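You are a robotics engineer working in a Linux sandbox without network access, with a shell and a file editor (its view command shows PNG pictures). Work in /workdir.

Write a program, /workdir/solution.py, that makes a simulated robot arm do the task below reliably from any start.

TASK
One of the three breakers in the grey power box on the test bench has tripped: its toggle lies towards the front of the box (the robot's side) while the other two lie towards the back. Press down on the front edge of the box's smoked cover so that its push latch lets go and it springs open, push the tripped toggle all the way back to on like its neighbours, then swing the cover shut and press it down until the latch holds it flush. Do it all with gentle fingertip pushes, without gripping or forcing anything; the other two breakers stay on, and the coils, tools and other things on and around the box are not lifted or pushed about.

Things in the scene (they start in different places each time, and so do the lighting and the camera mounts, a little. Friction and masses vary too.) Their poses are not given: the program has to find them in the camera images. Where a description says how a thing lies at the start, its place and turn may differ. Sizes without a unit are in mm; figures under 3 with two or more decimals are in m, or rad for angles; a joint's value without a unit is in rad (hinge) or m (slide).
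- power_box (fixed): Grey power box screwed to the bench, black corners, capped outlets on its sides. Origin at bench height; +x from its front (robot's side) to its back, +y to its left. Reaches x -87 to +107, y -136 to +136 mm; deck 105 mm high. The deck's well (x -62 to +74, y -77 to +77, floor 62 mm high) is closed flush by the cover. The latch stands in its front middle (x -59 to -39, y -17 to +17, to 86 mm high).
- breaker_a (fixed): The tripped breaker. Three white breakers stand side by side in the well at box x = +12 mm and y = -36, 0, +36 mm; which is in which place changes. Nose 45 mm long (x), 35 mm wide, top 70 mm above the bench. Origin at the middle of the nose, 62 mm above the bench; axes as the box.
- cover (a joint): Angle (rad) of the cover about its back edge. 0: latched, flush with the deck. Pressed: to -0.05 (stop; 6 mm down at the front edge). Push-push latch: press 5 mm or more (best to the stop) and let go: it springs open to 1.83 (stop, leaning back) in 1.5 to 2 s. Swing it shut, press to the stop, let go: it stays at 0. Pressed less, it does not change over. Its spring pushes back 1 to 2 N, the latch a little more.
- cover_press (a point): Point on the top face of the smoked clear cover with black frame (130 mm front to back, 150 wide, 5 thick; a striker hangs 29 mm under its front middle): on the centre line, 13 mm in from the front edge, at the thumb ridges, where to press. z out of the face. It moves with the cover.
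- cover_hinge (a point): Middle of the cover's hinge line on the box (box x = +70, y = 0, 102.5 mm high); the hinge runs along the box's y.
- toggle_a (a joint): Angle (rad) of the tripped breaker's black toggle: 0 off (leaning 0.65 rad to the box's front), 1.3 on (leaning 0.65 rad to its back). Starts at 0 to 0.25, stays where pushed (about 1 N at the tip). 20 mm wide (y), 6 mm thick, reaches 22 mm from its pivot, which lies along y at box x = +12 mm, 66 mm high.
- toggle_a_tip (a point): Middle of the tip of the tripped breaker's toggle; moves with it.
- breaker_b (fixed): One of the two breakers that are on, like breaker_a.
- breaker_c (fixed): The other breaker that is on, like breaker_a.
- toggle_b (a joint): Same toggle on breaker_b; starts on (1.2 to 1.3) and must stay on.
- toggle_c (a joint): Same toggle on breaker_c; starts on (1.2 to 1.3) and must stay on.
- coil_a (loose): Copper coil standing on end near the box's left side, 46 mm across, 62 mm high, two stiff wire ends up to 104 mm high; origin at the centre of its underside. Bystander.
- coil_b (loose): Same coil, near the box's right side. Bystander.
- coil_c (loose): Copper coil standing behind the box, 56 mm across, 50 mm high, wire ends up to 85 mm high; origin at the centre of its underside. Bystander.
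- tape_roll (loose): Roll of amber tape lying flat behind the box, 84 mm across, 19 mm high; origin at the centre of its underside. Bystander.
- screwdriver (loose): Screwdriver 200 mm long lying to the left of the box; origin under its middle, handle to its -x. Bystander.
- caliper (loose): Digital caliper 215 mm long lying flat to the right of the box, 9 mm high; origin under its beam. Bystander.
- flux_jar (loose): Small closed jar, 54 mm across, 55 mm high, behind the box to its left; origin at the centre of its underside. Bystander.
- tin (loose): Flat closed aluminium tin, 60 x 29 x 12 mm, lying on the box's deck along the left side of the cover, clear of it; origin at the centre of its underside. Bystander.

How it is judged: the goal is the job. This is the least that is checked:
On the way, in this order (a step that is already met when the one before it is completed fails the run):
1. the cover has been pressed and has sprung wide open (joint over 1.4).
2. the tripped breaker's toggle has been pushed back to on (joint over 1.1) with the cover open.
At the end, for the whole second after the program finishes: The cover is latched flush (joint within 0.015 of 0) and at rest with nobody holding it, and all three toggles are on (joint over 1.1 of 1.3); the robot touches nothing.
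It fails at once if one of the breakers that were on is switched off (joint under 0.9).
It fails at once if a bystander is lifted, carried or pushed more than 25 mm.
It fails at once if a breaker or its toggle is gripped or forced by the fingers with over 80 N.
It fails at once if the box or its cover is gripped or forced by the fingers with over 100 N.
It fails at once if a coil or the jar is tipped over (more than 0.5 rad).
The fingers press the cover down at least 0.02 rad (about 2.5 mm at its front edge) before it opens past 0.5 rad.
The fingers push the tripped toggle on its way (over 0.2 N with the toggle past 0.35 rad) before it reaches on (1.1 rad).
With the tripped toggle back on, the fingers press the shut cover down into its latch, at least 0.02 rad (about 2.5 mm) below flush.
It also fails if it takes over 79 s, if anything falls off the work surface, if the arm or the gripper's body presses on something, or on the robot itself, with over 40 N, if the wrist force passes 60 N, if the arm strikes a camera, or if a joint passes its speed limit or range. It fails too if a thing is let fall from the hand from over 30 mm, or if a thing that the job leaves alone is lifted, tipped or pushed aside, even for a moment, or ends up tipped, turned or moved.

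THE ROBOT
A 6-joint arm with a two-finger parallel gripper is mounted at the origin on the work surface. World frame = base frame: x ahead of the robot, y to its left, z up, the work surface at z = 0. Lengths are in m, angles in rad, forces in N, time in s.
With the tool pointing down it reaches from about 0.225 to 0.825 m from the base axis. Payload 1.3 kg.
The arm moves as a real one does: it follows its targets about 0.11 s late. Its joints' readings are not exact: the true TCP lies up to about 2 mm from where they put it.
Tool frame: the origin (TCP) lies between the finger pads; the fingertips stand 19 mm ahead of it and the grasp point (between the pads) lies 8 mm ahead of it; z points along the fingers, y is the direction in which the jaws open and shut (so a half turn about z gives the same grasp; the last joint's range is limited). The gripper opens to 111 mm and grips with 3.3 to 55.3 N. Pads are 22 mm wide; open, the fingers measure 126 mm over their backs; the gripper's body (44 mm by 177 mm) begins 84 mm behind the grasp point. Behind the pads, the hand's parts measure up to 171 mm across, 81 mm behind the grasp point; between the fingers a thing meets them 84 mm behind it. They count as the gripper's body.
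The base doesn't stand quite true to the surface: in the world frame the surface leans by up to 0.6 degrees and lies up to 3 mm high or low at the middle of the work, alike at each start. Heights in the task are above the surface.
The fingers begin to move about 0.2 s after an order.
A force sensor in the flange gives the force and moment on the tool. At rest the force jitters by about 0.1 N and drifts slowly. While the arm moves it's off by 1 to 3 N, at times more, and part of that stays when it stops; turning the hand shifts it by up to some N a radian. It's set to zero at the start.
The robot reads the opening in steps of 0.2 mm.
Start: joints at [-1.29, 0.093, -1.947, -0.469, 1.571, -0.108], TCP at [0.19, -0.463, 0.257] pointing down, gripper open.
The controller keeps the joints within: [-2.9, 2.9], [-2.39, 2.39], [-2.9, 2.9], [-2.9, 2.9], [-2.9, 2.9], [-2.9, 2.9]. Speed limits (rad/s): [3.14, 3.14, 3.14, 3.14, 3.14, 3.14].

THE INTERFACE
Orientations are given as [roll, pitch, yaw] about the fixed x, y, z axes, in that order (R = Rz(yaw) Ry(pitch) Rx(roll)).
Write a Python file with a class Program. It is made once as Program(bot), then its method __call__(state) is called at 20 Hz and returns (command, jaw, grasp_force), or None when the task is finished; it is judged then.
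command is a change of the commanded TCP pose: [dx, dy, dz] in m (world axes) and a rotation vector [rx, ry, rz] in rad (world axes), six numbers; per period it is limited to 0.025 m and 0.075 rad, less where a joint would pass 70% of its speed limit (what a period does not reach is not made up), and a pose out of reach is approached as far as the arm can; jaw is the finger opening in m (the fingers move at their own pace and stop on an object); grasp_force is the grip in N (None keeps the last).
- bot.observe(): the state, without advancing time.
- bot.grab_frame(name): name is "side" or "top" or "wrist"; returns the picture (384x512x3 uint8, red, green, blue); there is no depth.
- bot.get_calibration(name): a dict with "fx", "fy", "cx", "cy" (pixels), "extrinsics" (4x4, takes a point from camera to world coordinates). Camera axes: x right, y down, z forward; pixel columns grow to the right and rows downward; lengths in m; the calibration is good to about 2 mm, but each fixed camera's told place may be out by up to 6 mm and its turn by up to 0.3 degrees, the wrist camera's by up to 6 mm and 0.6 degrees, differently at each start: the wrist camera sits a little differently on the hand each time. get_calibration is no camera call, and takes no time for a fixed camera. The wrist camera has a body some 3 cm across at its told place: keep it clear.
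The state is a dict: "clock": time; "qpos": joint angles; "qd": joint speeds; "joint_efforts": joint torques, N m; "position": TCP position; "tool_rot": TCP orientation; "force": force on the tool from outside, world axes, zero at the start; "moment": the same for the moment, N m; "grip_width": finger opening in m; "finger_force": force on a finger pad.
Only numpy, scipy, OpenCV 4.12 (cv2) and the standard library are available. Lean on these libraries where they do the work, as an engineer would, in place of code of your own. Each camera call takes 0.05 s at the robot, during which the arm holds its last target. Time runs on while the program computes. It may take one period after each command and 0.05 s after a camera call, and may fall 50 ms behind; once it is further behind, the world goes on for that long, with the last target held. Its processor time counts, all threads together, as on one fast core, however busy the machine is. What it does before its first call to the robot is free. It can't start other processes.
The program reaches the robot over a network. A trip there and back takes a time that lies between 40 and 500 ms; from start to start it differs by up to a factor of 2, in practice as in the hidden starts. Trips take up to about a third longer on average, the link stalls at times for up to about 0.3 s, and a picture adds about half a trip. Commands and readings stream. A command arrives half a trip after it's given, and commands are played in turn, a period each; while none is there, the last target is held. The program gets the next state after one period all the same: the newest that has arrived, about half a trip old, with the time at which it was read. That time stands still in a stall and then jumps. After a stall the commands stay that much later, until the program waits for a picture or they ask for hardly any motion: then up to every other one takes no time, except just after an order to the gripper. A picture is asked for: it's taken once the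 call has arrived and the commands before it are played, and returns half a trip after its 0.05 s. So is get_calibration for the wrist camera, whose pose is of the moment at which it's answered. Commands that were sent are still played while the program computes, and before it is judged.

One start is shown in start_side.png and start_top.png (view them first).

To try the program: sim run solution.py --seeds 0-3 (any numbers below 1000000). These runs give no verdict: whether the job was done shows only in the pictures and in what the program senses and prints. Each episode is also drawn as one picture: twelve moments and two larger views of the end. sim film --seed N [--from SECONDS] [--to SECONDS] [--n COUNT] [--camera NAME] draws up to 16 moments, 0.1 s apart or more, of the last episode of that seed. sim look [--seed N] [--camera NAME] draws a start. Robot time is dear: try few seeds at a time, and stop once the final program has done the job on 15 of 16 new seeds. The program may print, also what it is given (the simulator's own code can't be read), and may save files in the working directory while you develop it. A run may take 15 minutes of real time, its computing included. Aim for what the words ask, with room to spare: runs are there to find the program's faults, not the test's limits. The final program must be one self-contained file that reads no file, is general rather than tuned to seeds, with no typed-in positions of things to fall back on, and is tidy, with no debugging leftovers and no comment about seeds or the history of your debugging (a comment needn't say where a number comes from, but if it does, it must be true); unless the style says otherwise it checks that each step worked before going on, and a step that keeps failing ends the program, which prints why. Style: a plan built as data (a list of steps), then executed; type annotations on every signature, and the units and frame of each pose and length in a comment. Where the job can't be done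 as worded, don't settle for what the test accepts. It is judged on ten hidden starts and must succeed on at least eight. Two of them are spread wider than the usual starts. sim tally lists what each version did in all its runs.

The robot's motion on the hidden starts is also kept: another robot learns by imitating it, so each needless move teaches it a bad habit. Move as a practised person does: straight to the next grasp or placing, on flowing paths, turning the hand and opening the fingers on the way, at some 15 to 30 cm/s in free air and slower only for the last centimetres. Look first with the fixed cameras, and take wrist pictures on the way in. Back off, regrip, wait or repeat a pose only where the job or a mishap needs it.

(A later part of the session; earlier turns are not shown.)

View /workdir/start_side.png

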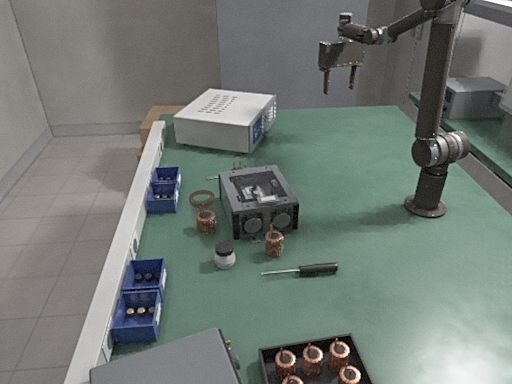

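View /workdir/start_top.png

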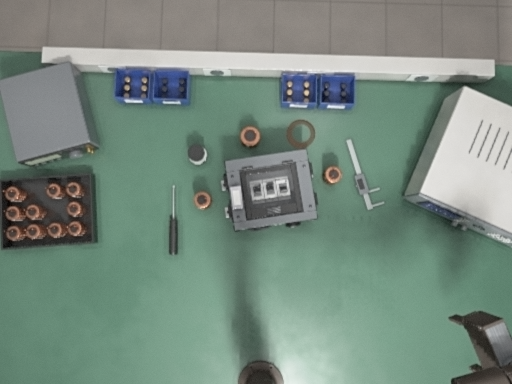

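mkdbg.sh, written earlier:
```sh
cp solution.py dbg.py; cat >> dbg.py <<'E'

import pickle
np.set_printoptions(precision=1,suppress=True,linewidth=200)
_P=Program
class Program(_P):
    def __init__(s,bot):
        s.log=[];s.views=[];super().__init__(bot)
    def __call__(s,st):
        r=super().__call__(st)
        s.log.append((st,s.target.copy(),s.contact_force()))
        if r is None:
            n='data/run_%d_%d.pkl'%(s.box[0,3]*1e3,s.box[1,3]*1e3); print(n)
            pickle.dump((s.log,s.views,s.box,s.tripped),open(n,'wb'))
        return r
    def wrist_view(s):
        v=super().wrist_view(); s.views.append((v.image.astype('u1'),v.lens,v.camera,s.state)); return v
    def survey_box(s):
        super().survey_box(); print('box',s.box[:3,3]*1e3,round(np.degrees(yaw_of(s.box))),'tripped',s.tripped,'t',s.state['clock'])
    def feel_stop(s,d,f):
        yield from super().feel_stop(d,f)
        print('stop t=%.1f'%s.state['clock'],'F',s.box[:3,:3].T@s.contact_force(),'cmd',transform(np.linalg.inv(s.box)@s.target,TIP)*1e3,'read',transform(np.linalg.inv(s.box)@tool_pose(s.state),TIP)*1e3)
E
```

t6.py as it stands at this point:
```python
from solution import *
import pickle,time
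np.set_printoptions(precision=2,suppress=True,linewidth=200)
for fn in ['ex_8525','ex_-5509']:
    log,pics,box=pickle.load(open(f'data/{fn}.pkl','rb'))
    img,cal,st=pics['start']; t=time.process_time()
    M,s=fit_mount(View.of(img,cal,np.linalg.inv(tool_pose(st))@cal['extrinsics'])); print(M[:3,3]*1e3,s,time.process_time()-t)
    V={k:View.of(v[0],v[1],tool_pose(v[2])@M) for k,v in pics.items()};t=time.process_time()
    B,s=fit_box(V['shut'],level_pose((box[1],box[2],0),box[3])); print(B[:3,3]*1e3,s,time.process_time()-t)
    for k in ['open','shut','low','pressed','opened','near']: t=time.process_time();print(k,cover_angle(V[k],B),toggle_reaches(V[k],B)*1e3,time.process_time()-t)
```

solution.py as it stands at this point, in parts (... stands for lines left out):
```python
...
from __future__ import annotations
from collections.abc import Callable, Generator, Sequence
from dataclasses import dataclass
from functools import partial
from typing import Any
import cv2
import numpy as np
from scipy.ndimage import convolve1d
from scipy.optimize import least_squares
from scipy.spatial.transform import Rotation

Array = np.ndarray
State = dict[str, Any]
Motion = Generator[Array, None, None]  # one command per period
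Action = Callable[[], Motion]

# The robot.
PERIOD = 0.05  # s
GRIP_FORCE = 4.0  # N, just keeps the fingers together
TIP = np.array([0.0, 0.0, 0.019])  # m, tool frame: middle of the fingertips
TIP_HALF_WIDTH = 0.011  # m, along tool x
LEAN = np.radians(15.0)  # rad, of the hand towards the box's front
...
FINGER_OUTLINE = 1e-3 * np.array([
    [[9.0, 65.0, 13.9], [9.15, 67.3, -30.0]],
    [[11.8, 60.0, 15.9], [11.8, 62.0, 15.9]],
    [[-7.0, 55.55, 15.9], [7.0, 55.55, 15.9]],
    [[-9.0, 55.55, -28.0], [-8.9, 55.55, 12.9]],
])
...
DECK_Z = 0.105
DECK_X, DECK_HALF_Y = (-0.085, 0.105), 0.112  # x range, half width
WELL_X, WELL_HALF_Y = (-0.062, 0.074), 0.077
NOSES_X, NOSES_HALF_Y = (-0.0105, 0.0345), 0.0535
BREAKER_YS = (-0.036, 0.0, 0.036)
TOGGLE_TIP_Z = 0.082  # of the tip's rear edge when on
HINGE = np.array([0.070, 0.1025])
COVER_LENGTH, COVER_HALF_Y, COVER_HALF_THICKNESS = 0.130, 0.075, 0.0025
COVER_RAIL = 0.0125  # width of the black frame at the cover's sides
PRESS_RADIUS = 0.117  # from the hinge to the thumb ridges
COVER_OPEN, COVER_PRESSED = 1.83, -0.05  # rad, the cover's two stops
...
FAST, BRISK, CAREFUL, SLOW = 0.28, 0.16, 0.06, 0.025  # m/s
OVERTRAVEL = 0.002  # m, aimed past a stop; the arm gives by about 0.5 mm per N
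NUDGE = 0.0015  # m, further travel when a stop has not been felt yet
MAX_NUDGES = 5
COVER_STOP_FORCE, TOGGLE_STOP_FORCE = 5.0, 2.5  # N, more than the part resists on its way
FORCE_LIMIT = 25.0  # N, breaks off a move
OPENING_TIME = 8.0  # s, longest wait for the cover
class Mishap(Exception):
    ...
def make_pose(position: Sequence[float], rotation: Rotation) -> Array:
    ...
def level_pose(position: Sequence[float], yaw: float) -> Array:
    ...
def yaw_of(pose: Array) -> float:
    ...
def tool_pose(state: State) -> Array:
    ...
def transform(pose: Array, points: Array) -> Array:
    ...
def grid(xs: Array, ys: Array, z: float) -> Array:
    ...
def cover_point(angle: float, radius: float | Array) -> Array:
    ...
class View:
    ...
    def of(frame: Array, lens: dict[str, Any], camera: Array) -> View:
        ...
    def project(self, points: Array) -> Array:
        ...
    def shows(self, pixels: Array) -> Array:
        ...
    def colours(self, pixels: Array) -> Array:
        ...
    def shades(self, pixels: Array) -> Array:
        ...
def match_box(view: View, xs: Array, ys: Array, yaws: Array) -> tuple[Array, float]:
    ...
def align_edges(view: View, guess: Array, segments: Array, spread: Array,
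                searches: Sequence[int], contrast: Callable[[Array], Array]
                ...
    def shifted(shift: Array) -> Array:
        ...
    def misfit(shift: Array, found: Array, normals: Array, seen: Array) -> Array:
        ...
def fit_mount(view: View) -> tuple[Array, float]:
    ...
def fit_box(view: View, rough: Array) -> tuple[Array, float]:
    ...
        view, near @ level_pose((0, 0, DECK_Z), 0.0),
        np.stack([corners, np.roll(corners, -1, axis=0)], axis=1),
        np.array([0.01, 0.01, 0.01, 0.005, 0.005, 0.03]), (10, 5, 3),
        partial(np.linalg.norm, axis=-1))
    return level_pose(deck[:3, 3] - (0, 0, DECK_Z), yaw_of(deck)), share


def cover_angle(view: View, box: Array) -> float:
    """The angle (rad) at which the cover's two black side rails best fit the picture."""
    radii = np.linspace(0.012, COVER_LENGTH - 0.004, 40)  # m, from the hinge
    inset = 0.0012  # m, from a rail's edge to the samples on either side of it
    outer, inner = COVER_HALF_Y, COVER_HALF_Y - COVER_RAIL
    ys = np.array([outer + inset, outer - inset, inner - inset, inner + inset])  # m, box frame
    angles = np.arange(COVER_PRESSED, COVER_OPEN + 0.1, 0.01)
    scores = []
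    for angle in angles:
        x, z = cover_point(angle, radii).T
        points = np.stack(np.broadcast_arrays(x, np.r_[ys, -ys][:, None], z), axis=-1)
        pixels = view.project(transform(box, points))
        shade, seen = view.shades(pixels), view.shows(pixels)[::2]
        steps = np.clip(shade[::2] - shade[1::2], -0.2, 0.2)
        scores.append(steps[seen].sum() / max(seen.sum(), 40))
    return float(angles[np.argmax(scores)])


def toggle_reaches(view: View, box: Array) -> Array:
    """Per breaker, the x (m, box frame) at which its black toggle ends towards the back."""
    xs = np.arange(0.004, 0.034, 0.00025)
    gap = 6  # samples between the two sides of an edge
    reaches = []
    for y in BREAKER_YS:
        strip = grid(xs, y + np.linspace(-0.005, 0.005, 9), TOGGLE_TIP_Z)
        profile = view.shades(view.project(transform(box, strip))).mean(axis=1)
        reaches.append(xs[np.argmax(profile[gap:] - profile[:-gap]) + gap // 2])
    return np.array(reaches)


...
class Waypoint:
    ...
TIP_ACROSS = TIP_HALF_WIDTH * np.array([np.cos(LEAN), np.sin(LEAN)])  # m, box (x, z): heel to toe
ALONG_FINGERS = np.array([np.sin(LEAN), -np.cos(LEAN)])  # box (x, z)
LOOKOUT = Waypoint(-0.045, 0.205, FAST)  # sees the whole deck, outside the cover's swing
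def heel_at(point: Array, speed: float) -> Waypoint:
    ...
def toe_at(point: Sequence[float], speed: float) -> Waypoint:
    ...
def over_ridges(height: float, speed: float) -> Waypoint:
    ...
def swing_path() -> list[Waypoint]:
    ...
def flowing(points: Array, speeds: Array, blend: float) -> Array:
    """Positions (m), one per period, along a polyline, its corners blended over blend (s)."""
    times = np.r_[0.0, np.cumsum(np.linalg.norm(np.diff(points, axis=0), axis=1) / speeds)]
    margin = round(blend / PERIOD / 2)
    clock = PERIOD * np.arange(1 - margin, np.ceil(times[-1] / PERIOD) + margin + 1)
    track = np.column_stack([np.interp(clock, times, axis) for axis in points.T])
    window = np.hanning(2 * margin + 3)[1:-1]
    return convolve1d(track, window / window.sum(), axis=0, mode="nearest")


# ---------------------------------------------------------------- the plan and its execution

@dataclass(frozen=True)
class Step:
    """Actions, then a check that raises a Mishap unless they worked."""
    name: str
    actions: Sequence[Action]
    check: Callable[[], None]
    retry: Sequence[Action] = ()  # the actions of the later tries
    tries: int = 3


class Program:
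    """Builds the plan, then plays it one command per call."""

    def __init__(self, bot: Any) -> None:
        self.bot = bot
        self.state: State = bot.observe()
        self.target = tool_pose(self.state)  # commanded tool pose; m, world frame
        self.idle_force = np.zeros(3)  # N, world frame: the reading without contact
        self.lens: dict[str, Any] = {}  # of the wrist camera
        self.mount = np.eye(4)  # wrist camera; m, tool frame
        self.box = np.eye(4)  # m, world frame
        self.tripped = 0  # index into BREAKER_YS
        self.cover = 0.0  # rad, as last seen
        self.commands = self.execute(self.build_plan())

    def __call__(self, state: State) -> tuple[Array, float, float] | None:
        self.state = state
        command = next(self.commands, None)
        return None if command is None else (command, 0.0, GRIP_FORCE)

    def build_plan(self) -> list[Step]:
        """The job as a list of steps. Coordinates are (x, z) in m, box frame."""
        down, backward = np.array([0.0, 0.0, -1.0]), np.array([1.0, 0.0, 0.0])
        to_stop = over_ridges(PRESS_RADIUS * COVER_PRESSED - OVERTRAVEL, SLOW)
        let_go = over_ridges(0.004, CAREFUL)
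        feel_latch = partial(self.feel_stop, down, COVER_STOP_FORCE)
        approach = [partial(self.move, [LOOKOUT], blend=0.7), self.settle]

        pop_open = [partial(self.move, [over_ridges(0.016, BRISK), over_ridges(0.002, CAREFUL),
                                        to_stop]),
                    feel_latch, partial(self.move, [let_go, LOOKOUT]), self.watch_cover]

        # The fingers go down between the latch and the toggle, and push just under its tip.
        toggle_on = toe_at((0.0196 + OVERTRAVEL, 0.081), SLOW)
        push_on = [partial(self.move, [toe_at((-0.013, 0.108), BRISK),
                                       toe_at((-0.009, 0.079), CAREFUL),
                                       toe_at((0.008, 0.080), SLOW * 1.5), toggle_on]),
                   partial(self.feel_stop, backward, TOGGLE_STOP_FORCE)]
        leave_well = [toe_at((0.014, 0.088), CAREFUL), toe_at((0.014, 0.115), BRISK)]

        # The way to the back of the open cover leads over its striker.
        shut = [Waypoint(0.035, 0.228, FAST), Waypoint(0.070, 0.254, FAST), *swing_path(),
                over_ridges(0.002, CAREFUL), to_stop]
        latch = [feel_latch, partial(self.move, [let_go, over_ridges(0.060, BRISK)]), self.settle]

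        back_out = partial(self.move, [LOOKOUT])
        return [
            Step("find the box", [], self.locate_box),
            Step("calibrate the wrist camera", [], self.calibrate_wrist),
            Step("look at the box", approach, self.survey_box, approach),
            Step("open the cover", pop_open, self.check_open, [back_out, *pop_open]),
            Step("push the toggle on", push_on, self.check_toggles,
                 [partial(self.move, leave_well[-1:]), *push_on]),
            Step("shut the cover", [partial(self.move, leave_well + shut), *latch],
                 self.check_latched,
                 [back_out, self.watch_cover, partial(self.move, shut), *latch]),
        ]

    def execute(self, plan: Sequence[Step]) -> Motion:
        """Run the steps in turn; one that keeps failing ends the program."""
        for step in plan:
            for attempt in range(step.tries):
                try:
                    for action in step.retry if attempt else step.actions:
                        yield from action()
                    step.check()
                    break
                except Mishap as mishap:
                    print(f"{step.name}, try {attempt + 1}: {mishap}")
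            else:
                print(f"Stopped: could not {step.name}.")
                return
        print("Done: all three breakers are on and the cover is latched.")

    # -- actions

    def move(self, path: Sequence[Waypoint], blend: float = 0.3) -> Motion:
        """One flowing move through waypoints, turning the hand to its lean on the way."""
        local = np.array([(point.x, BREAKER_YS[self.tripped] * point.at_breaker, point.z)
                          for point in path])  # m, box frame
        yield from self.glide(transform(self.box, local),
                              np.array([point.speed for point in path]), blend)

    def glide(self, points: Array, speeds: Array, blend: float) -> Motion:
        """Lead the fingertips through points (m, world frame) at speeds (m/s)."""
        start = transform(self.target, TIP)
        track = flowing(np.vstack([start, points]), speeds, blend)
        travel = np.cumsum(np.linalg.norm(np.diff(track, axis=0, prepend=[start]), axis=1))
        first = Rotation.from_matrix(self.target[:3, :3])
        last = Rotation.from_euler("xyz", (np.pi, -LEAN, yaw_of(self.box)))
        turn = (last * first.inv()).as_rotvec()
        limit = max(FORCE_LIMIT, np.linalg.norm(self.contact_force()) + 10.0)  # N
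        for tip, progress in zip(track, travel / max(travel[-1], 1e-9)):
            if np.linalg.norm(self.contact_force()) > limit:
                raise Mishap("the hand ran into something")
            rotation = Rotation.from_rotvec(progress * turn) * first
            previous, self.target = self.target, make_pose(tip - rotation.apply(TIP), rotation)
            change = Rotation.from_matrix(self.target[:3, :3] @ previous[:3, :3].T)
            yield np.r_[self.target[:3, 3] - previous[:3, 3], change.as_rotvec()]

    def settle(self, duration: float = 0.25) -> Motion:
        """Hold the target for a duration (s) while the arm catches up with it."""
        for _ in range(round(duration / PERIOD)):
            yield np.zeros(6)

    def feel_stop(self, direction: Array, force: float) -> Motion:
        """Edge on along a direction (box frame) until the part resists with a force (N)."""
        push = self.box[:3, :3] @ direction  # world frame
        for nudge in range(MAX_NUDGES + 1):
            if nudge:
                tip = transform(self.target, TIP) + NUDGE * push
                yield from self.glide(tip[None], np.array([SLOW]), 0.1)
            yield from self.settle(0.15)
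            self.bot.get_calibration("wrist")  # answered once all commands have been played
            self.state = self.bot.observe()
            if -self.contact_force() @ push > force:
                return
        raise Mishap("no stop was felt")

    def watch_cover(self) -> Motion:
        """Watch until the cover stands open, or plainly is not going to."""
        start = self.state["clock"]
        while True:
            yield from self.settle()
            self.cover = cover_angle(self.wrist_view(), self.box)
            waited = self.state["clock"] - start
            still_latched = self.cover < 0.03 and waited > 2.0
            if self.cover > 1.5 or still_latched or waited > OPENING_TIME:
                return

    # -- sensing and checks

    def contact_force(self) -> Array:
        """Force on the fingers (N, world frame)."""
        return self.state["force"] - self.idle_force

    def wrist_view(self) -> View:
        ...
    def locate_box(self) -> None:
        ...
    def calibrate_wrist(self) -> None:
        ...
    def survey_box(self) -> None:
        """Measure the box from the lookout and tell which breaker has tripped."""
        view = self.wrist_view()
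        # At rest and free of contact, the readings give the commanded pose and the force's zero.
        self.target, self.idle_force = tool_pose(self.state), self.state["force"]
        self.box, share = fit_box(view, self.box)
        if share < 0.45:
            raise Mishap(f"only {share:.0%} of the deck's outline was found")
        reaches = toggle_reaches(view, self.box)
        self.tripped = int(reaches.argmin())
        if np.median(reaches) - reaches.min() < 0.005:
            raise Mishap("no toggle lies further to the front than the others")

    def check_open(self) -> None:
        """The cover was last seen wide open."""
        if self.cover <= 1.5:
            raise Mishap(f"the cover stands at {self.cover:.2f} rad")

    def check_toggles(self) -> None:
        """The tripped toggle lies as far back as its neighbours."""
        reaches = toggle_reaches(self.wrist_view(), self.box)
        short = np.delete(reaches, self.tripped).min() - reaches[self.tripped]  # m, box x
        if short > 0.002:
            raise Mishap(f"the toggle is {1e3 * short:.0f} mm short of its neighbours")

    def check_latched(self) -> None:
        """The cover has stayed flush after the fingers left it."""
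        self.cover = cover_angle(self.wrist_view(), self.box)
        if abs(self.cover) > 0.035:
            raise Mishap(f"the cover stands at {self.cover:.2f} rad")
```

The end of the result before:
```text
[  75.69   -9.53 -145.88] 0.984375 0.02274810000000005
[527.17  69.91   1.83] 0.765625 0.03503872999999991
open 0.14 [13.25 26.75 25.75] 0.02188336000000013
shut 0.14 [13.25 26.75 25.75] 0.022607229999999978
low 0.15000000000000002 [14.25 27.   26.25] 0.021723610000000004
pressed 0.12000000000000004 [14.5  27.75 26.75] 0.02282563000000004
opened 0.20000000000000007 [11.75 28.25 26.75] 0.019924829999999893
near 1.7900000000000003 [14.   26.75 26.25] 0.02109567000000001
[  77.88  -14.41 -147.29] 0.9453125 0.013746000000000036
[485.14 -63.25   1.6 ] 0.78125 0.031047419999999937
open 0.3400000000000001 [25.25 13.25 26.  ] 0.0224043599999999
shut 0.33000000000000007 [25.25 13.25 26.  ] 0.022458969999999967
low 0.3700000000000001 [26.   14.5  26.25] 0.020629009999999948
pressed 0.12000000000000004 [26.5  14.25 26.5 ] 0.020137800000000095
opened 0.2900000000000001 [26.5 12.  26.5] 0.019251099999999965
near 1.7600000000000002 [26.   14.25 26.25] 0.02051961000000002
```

```bash
cd /workdir; python - <<'E'
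s=open('solution.py').read()
a=s.index('def cover_angle('); b=s.index('def toggle_reaches')
s=s[:a]+'''def cover_pixels(view: View, box: Array, angle: float, radii: Array, ys: Array) -> Array:
    """Pixels of a grid on the cover at an angle (rad): box ys by radii from the hinge (m)."""
    x, z = cover_point(angle, radii).T
    return view.project(transform(box, np.stack(np.broadcast_arrays(x, ys[:, None], z), axis=-1)))


def stands_open(view: View, box: Array) -> bool:
    """Whether the cover's black side rails show clearly, and best at a wide-open angle."""
    radii = np.linspace(0.012, COVER_LENGTH - 0.004, 40)  # m
    inset = 0.002  # m, from a rail's edge to the samples on either side of it
    outer, inner = COVER_HALF_Y, COVER_HALF_Y - COVER_RAIL
    ys = np.array([outer + inset, outer - inset, inner - inset, inner + inset])  # beside, on, ...
    fits = []
    for angle in np.arange(0.0, COVER_OPEN + 0.1, 0.02):
        pixels = cover_pixels(view, box, angle, radii, np.r_[ys, -ys])
        shade, seen = view.shades(pixels), view.shows(pixels)[::2]
        darker = np.clip((shade[::2] - shade[1::2]) / 0.2, -1.0, 1.0)
        fits.append((darker[seen].sum() / max(seen.sum(), 40), angle))
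    score, angle = max(fits)
    return bool(score > 0.5 and angle > 1.5)


def lies_flush(view: View, latched: View, box: Array) -> bool:
    """Whether the front of the cover's frame looks as in the view of it latched, not raised."""
    radii = np.arange(0.098, COVER_LENGTH, 0.0007)  # m
    ys = np.arange(-COVER_HALF_Y, COVER_HALF_Y, 0.0007)  # m, box frame
    beside_fingers = abs(ys[:, None] + 0 * radii) > 0.014

    def detail(source: View, angle: float) -> Array:
        shade = source.shades(cover_pixels(source, box, angle, radii, ys))
        return (shade - cv2.GaussianBlur(shade, (0, 0), 4.0))[beside_fingers]

    reference = detail(latched, 0.0)
    score, angle = max((np.corrcoef(reference, detail(view, angle))[0, 1], angle)
                       for angle in np.arange(0.0, 0.3, 0.02))
    return bool(score > 0.4 and angle < 0.03)


'''+s[b:]
s=s.replace('''        self.cover = 0.0  # rad, as last seen
''','''        self.latched_view: View | None = None  # the shut cover, from the lookout
''')
a=s.index('    def watch_cover('); b=s.index('    # -- sensing')
s=s[:a]+s[b:]
s=s.replace('''    # -- sensing''','''    def await_opening(self) -> Motion:
        """Watch from the lookout until the cover stands wide open."""
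        start = self.state["clock"]
        while self.state["clock"] - start < OPENING_TIME:
            yield from self.settle()
            view = self.wrist_view()
            if stands_open(view, self.box):
                return
            if self.state["clock"] - start > 2.0 and lies_flush(view, self.latched_view, self.box):
                raise Mishap("the latch still holds the cover")
        raise Mishap("the cover has not swung wide open")

    # -- sensing''')
a=s.index('    def check_open('); b=s.index('    def check_toggles')
s=s[:a]+s[b:]
a=s.index('    def check_latched(')
s=s[:a]+'''    def check_latched(self) -> None:
        """The cover has stayed flush after the fingers left it."""
        if not lies_flush(self.wrist_view(), self.latched_view, self.box):
            raise Mishap("the latch has not caught the cover")
'''
s=s.replace('''        view = self.wrist_view()
        # At rest''','''        view = self.latched_view = self.wrist_view()
        # At rest''')
s=s.replace('''    """Actions, then a check that raises a Mishap unless they worked."""
    name: str
    actions: Sequence[Action]
    check: Callable[[], None]
    retry: Sequence[Action] = ()  # the actions of the later tries
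''','''    """Actions, then a check; any of them raises a Mishap if the step has not worked."""
    name: str
    actions: Sequence[Action]
    check: Action
    retry: Sequence[Action] = ()  # the actions of the later tries
''')
s=s.replace("Action = Callable[[], Motion]","Action = Callable[[], Motion | None]  # gives no Motion if it only looks")
s=s.replace('''                    for action in step.retry if attempt else step.actions:
                        yield from action()
                    step.check()
''','''                    for action in (*(step.retry if attempt else step.actions), step.check):
                        yield from action() or ()
''')
s=s.replace("feel_latch, partial(self.move, [let_go, LOOKOUT]), self.watch_cover]","feel_latch, let_go]")
s=s.replace("let_go = over_ridges(0.004, CAREFUL)","let_go = partial(self.move, [over_ridges(0.004, CAREFUL), LOOKOUT])")
s=s.replace("[feel_latch, partial(self.move, [let_go, over_ridges(0.060, BRISK)]), self.settle]","[feel_latch, let_go, self.settle]")
s=s.replace("self.check_open","self.await_opening").replace("self.watch_cover","self.await_opening")
open('solution.py','w').write(s)
E
sed -i 's/cover_angle(V\[k\],B)/stands_open(V[k],B),lies_flush(V[k],V["shut"],B)/' t6.py; python t6.py; sh mkdbg.sh; sim run dbg.py --seeds 3-4
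```

```text
[  75.69   -9.53 -145.88] 0.984375 0.01831871000000007
[527.17  69.91   1.83] 0.765625 0.026639749999999962
open False True [13.25 26.75 25.75] 0.019901959999999996
shut False True [13.25 26.75 25.75] 0.01906577999999992
low False True [14.25 27.   26.25] 0.019476109999999824
pressed False False [14.5  27.75 26.75] 0.019884789999999875
opened False False [11.75 28.25 26.75] 0.019451859999999987
near True False [14.   26.75 26.25] 0.019900178999999962
[  77.88  -14.41 -147.29] 0.9453125 0.012055919999999887
[485.14 -63.25   1.6 ] 0.78125 0.02686902999999985
open False True [25.25 13.25 26.  ] 0.021671010000000157
shut False True [25.25 13.25 26.  ] 0.021530610000000117
low False True [26.   14.5  26.25] 0.020169800000000127
pressed False False [26.5  14.25 26.5 ] 0.019991749999999975
opened False False [26.5 12.  26.5] 0.019581810000000033
near True False [26.   14.25 26.25] 0.019995940000000045
seed 3: ran (18.72 s)
  peaks (forces smoothed over 0.04 s; joint_speed as a share of its limit): {'wrist_N': 14.24, 'joint_speed': 0.31}
  printed:
    box [529.3 -73.8   1.5] -18 tripped 2 t 3.475
    stop t=5.2 F [-2.3 -0.1  6.4] cmd [-36.4  -0.  100. ] read [-34.2  -1.2 102.7]
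    stop t=11.8 F [-12.8  -0.1   7.4] cmd [11.  36.  78.2] read [ 7.8 35.7 76.7]
    stop t=16.1 F [-3.7 -2.1  8.4] cmd [-36.4  -0.  100. ] read [-35.3  -1.5 101.7]
    Done: all three breakers are on and the cover is latched.
    data/run_529_-73.pkl
seed 4: ran (24.39 s)
  peaks (forces smoothed over 0.04 s; joint_speed as a share of its limit): {'wrist_N': 11.84, 'joint_speed': 0.34}
  printed:
    box [495.8   8.1   1.5] -27 tripped 0 t 3.5667
    stop t=5.4 F [-6.1 -2.2  9.4] cmd [-36.4  -0.  100. ] read [-34.6  -0.1 102.8]
    stop t=12.5 F [-10.4  -2.6   5.7] cmd [ 11.  -36.   78.2] read [  8.2 -35.9  76.8]
    stop t=16.7 F [-3.9 -3.   8.2] cmd [-36.4  -0.  100. ] read [-34.8  -0.9 101.8]
    shut the cover, try 1: the latch has not caught the cover
    shut the cover, try 2: the latch still holds the cover
    shut the cover, try 3: the latch still holds the cover
    Stopped: could not shut the cover.
    data/run_495_8.pkl
seed 3 drawn, picture: /workdir/pics/film_6_3.png
seed 4 drawn, picture: /workdir/pics/film_6_4.png
2 run
```

View /workdir/pics/film_6_4.png

```bash
cd /workdir; cat > t7.py <<'E'
from solution import *
import pickle,sys
np.set_printoptions(precision=1,suppress=True,linewidth=200)
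log,views,box,tr=pickle.load(open(sys.argv[1],'rb'))
Bi=np.linalg.inv(box)
for st,T,F in log[60:int(sys.argv[2]):2]: print('%.2f'%st['clock'],transform(Bi@T,TIP)*1e3,transform(Bi@tool_pose(st),TIP)*1e3,Bi[:3,:3]@F)
V=[View(v[0].astype('f4'),v[1],v[2]) for v in views]
for v,w in zip(V,views): print('%.2f'%w[3]['clock'],stands_open(v,box),lies_flush(v,V[0],box),toggle_reaches(v,box)*1e3,transform(Bi,v.camera[:3,3])*1e3)
im=[v[0] for v in views]; im+=[im[0]*0]*(-len(im)%5)
cv2.imwrite('z.png',np.vstack([np.hstack(im[i:i+5]) for i in range(0,len(im),5)])[...,::-1])
E
python t7.py data/run_495_8.pkl 290
```

View /workdir/z.png

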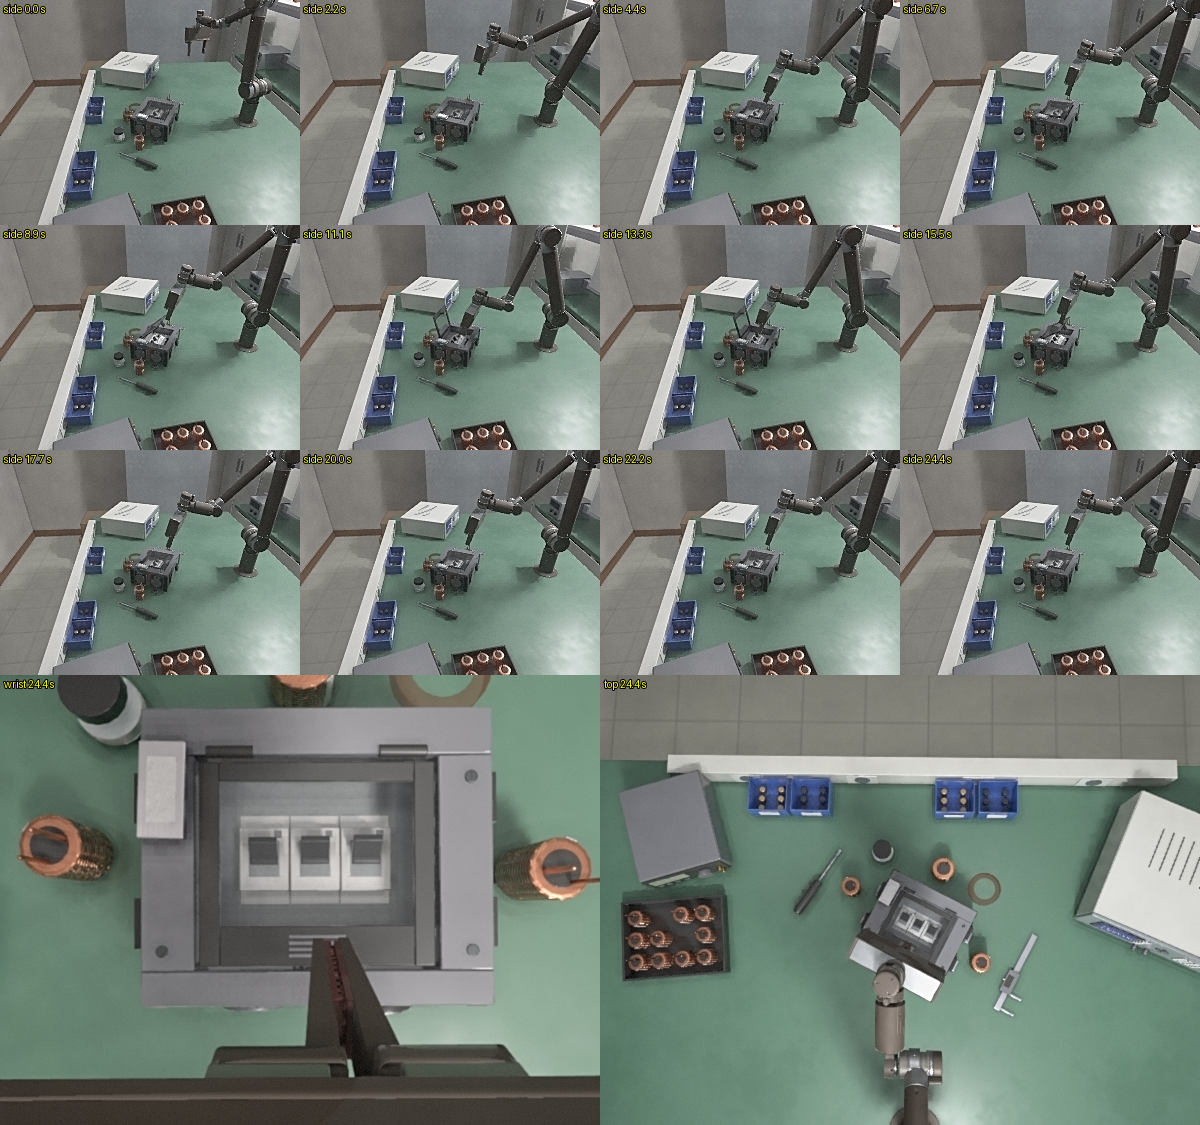

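```text
3.62 [-43.1  -0.7 212. ] [-43.1  -0.8 213.6] [-0.1 -0.2 -0.3]
3.72 [-42.5  -0.7 204. ] [-43.   -0.8 213.6] [-0.1 -0.2 -0.2]
3.82 [-41.4  -0.5 189.6] [-42.2  -0.4 213.4] [-0.6 -0.2  0.2]
3.91 [-40.2  -0.4 173.7] [-39.1   0.6 211.7] [-0.4 -0.4  0.2]
3.97 [-38.9  -0.3 157.7] [-38.    0.7 206.3] [-0.1 -1.   0.1]
3.97 [-37.8  -0.1 141.9] [-38.    0.7 206.3] [-0.1 -1.   0.1]
4.22 [-36.8  -0.  128.2] [-36.5  -1.  177.1] [ 0.3 -0.3 -0.2]
4.32 [-36.4  -0.  119. ] [-35.8  -0.6 175.4] [-0.1 -0.8  0.8]
4.41 [-36.4  -0.  113. ] [-36.5   0.5 163. ] [-0.6 -0.7  0.2]
4.52 [-36.4  -0.  108.8] [-35.3   0.2 146.2] [-0.6 -0.1 -0.3]
4.62 [-36.4  -0.  106. ] [-34.6   0.2 132. ] [-0.2 -0.1 -0.8]
4.72 [-36.4  -0.  103.5] [-34.2   0.2 122.1] [-0.  -0.4 -0.8]
4.82 [-36.4  -0.  101.3] [-34.2   0.1 115.4] [ 0.1 -0.4  0.5]
4.92 [-36.4  -0.  100.2] [-34.7  -0.2 110.4] [-0.2  0.3 -0.1]
5.02 [-36.4  -0.  100. ] [-34.8  -0.3 107.5] [-0.6 -0.2  0.6]
5.12 [-36.4  -0.  100. ] [-34.7  -0.2 105.5] [-2.9 -1.1  4.1]
5.22 [-36.4  -0.  100.1] [-34.6  -0.1 104. ] [-6.1 -2.2  9.4]
5.47 [-36.4  -0.  101.7] [-34.6  -0.1 102.5] [-4.3 -1.6  7.4]
5.58 [-36.4  -0.  106.6] [-34.6  -0.1 102.3] [-3.8 -1.1  7.1]
5.68 [-37.2  -0.  118.6] [-34.6  -0.2 102.3] [-3.4 -1.   7.1]
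5.78 [-39.1  -0.  140.8] [-35.3  -0.6 103.1] [2.3 0.6 3. ]
5.88 [-41.6  -0.  168.1] [-40.2  -3.1 107.3] [-0.8 -1.  -1.6]
5.98 [-43.8  -0.  191.5] [-41.5  -3.8 124.7] [ 0.1 -0.8 -1.4]
6.08 [-44.8   0.  203.1] [-42.5  -4.2 150.1] [-0.7 -0.4 -0.1]
6.17 [-45.   0. 205.] [-43.5  -4.1 173.7] [-0.3  0.1 -0.7]
6.28 [-45.   0. 205.] [-44.7  -3.8 192.3] [-1.1 -1.1  0.5]
6.38 [-45.   0. 205.] [-45.6  -4.  197.6] [ 0.  -0.7 -0.3]
6.48 [-45.   0. 205.] [-45.5  -3.4 199.9] [-0.1 -0.6 -0.4]
6.78 [-45.   0. 205.] [-44.5  -1.4 204. ] [-0.3 -0.4 -0.7]
6.88 [-45.   0. 205.] [-44.4  -1.1 204.5] [ 0.  -0.3 -0.6]
7.17 [-45.   0. 205.] [-44.3  -0.8 205.1] [-0.1 -0.4 -0.4]
7.27 [-45.   0. 205.] [-44.3  -0.8 205.1] [-0.1 -0.5 -0.4]
7.38 [-45.   0. 205.] [-44.2  -0.8 205.2] [-0.  -0.3 -0.4]
7.67 [-45.   0. 205.] [-44.2  -0.8 205.2] [-0.  -0.5 -0.5]
7.77 [-45.   0. 205.] [-44.2  -0.8 205.2] [-0.1 -0.4 -0.4]
8.06 [-45.   0. 205.] [-44.2  -0.8 205.2] [ 0.1 -0.4 -0.6]
8.15 [-45.   0. 205.] [-44.2  -0.8 205.2] [-0.2 -0.4 -0.5]
8.26 [-45.   0. 205.] [-44.2  -0.8 205.2] [-0.1 -0.1 -0.3]
8.54 [-45.   0. 205.] [-44.2  -0.8 205.2] [-0.1 -0.4 -0.3]
8.64 [-45.   0. 205.] [-44.2  -0.8 205.2] [ 0.2 -0.5 -0.5]
8.93 [-45.   0. 205.] [-44.2  -0.8 205.2] [-0.  -0.4 -0.5]
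9.03 [-45.   0. 205.] [-44.2  -0.8 205.2] [-0.2 -0.3 -0.5]
9.13 [-45.   0. 205.] [-44.2  -0.8 205.2] [-0.  -0.3 -0.6]
9.42 [-45.   0. 205.] [-44.2  -0.8 205.2] [-0.1 -0.4 -0.6]
9.52 [-45.   0. 205.] [-44.2  -0.8 205.2] [ 0.1 -0.3 -0.4]
9.81 [-44.7  -0.5 203.5] [-44.2  -0.8 205.2] [ 0.2 -0.4 -0.5]
9.91 [-43.1  -3.2 196.2] [-44.2  -0.8 205.2] [ 0.  -0.5 -0.5]
10.01 [-40.3  -8.  182.9] [-44.2  -0.8 205.2] [-0.  -0.6 -0.7]
10.11 [-37.1 -13.3 168.1] [-40.1  -0.1 206.5] [-0.4 -0.3  1.2]
10.21 [-33.9 -18.6 153.4] [-38.3  -4.  194.5] [-0.5  0.9  0.1]
10.31 [-30.8 -23.9 138.6] [-35.   -8.9 180.4] [-0.1 -0.4 -0.4]
10.40 [-27.6 -29.2 123.9] [-32.  -13.8 166.7] [-1.2  0.2 -0.2]
10.51 [-24.9 -33.6 110.7] [-28.3 -19.5 150.6] [-1.  -0.8 -1.3]
10.61 [-23.2 -35.7 101.3] [-24.8 -24.7 135.7] [-0.6 -0.5 -0.3]
10.71 [-22.2 -36.   94.9] [-21.9 -29.6 121.6] [-0.1 -0.6 -0.6]
10.81 [-21.4 -36.   88.9] [-19.4 -33.4 110.6] [ 0.1 -0.8 -0.7]
10.91 [-20.5 -36.   83. ] [-17.1 -36.1 103. ] [-0.6 -0.5 -0.2]
11.01 [-19.1 -36.   78.4] [-16.4 -37.6  95.9] [-0.5 -0.7  0.2]
11.10 [-16.3 -36.   76.6] [-17.4 -36.9  88.8] [-0.9  0.1 -0.2]
11.21 [-12.7 -36.   76.6] [-17.4 -36.8  81.8] [-0.6 -0.7 -0.2]
11.31 [ -8.9 -36.   76.8] [-17.3 -37.2  77.3] [-0.5 -0.4 -0.4]
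11.41 [ -5.3 -36.   77. ] [-15.7 -37.6  75.5] [-1.1 -0.1 -0.9]
11.51 [ -2.1 -36.   77.2] [-10.5 -37.1  76.9] [-0.2  0.1 -0.5]
11.61 [  0.6 -36.   77.4] [ -7.  -37.   76.8] [-2.9 -0.9  1. ]
11.71 [  3.1 -36.   77.6] [ -4.1 -36.4  76.8] [-3.1 -1.   1.4]
11.80 [  5.6 -36.   77.8] [ -1.2 -36.2  77.4] [-3.3 -1.3  2.2]
11.91 [  8.1 -36.   77.9] [  2.2 -36.3  77.8] [-3.  -1.6  1.5]
12.01 [ 10.  -36.   78.1] [  4.8 -36.2  77.6] [-2.3 -1.5  0.6]
12.10 [ 10.9 -36.   78.1] [  6.6 -36.2  77.2] [-2.5 -1.5 -0.4]
12.21 [ 11.  -36.   78.2] [  8.1 -35.9  76.9] [-6.9 -2.2  2.1]
12.31 [ 11.  -36.   78.2] [  8.3 -35.9  76.8] [-9.9 -2.7  4.8]
12.41 [ 10.9 -36.   78.2] [  8.3 -35.9  76.8] [-10.7  -2.8   5.8]
12.79 [  9.7 -36.   79.3] [  8.3 -35.9  76.8] [-10.5  -2.6   5.7]
12.90 [  6.8 -36.   83. ] [  8.3 -35.9  76.8] [-10.7  -2.6   5.7]
13.00 [  4.2 -36.   91.8] [  8.2 -35.9  76.8] [-10.4  -2.5   6.7]
13.09 [  4.4 -34.9 107. ] [  7.8 -36.1  77.4] [-1.9 -0.1 -2.1]
13.20 [  8.1 -30.6 128.3] [  7.9 -37.4  86. ] [-0.   0.5 -1. ]
13.30 [ 14.6 -23.2 153.3] [  5.7 -38.5  97.5] [-1.2 -0.1 -0.8]
13.40 [ 21.7 -15.2 179.2] [  8.5 -36.2 116.2] [-1.7 -0.6 -1.1]
13.50 [ 29.3  -7.4 204.7] [ 14.7 -30.7 139.7] [-1.3 -1.  -0.8]
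13.60 [ 41.3  -2.  227.6] [ 21.8 -23.  165.3] [-0.9 -0.7 -0.9]
13.70 [ 60.9  -0.1 244. ] [ 29.3 -15.1 190.9] [-1.3 -0.  -0.4]
13.80 [ 85.7  -0.  250.2] [ 38.8  -6.2 214.9] [-0.5 -1.2 -0.3]
13.90 [108.8  -0.  246.4] [ 54.7  -2.6 235.4] [-1.3 -0.3 -1. ]
13.99 [122.3  -0.  235.7] [ 75.5   0.5 249.7] [-1.   0.4  1.5]
14.10 [126.9   0.  222.5] [100.6  -0.1 250.1] [ 0.   1.  -0.1]
14.20 [125.9  -0.  214.7] [117.1  -2.2 240.8] [ 0.3 -0.7  0.4]
14.30 [118.5  -0.  214.2] [126.5  -6.7 227.8] [-0.7 -1.4 -1.7]
14.39 [105.6  -0.  216.9] [130.1  -4.5 222. ] [ 0.6 -0.6 -0. ]
14.49 [ 90.1   0.  219.5] [126.1  -3.9 216.8] [ 0.4 -1.   1.5]
14.60 [ 74.2  -0.  220.3] [114.6  -4.8 214.6] [ 1.1 -1.1  0.4]
14.70 [ 58.4   0.  219. ] [100.   -4.9 217.1] [ 0.3 -0.7 -0.7]
14.80 [ 42.9   0.  215.3] [ 84.   -4.9 218. ] [ 1.4 -1.2 -0.2]
14.90 [ 28.3   0.  209.3] [ 68.2  -4.8 217.8] [ 1.5  0.  -1.8]
15.00 [ 14.6  -0.  201.2] [ 52.7  -4.8 215.3] [ 1.5 -0.7 -1. ]
15.10 [  2.1   0.  191.3] [ 38.1  -4.8 210.6] [ 1.3 -0.1 -1.1]
15.20 [ -8.8   0.  179.8] [ 24.3  -4.8 203.9] [ 1.9 -0.7 -0.4]
15.30 [-18.1   0.  166.9] [ 11.7  -4.8 195.3] [1.1 0.  0.6]
15.40 [-25.6   0.  152.8] [  0.1  -4.8 185.4] [ 2.2 -1.1 -0.5]
15.50 [-30.9   0.  139. ] [ -9.1  -4.6 176.5] [ 0.5 -0.9  1.2]
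15.60 [-33.6   0.  128.7] [-17.6  -4.3 163.1] [-0.9 -0.6  2.1]
15.70 [-34.8  -0.  121.8] [-24.1  -4.  149. ] [-1.3 -1.6  1.9]
15.80 [-35.6   0.  116. ] [-28.2  -4.  136.8] [-1.5 -0.9  1. ]
15.90 [-36.1  -0.  110.9] [-30.1  -3.9 128.5] [-0.8 -1.4  1.2]
16.00 [-36.4  -0.  107.5] [-31.1  -3.8 122. ] [-0.6 -1.9  1. ]
16.09 [-36.4  -0.  104.9] [-32.   -3.5 116.2] [ 0.4 -1.8  0.3]
16.20 [-36.4  -0.  102.5] [-32.6  -3.2 111.3] [ 0.2 -2.2  1.6]
16.30 [-36.4  -0.  100.7] [-34.3  -1.4 107.1] [ 0.4 -1.4  0.5]
16.39 [-36.4  -0.  100. ] [-34.9  -1.  104.6] [-0.8 -1.6  3.1]
16.50 [-36.4  -0.  100. ] [-34.8  -0.9 102.6] [-1.8 -2.   5.5]
16.60 [-36.4  -0.  100. ] [-34.8  -0.9 102. ] [-3.2 -2.9  7.7]
16.79 [-36.4  -0.  100.6] [-34.8  -0.9 101.8] [-3.9 -2.9  8.1]
16.89 [-36.4  -0.  103.6] [-34.8  -0.9 101.9] [-3.7 -3.2  8.2]
16.99 [-36.7   0.  111.4] [-34.8  -0.9 101.8] [-3.8 -3.   8.2]
17.09 [-38.    0.  128.6] [-34.9  -1.  102.1] [ 0.8 -0.9  6.2]
3.57 False True [14.5 26.8 26. ] [-23.3  13.1 397.4]
6.67 False False [15.3 27.3 27. ] [-18.8  11.3 386.1]
7.12 False False [14.8 26.8 25.8] [-19.2  12.2 388.3]
7.57 False False [14.8 26.3 25.8] [-19.2  12.3 388.4]
8.01 False False [14.3 26.3 25.8] [-19.1  12.3 388.4]
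8.44 False False [14.3 26.3 25.8] [-19.1  12.3 388.4]
8.88 False False [14.3 26.3 25.8] [-19.1  12.3 388.4]
9.32 False False [14.3  8.3 25.8] [-19.1  12.3 388.4]
9.76 True False [14.3 26.3 25.8] [-19.1  12.3 388.4]
12.70 True False [27.5 26.8 26. ] [ 34.6 -23.4 259.9]
18.03 False False [28.8 28.8 28. ] [-20.7  14.7 385.8]
18.77 False True [27.  26.3 26. ] [-19.   12.  388.4]
19.22 False True [27.  26.5 26. ] [-19.   12.  388.4]
19.66 False True [27.  26.5 26. ] [-19.   12.  388.4]
20.10 False True [27.  26.5 26. ] [-19.   12.  388.4]
20.54 False True [27.  26.5 26. ] [-19.   12.  388.4]
21.28 False True [27.  26.5 26. ] [-19.   12.  388.4]
21.72 False True [27.  26.5 26. ] [-19.   12.  388.4]
22.17 False True [27.  26.5 26. ] [-19.   12.  388.4]
22.61 False True [27.  26.5 26. ] [-19.   12.  388.4]
23.05 False True [27.  26.5 26. ] [-19.   12.  388.4]
```

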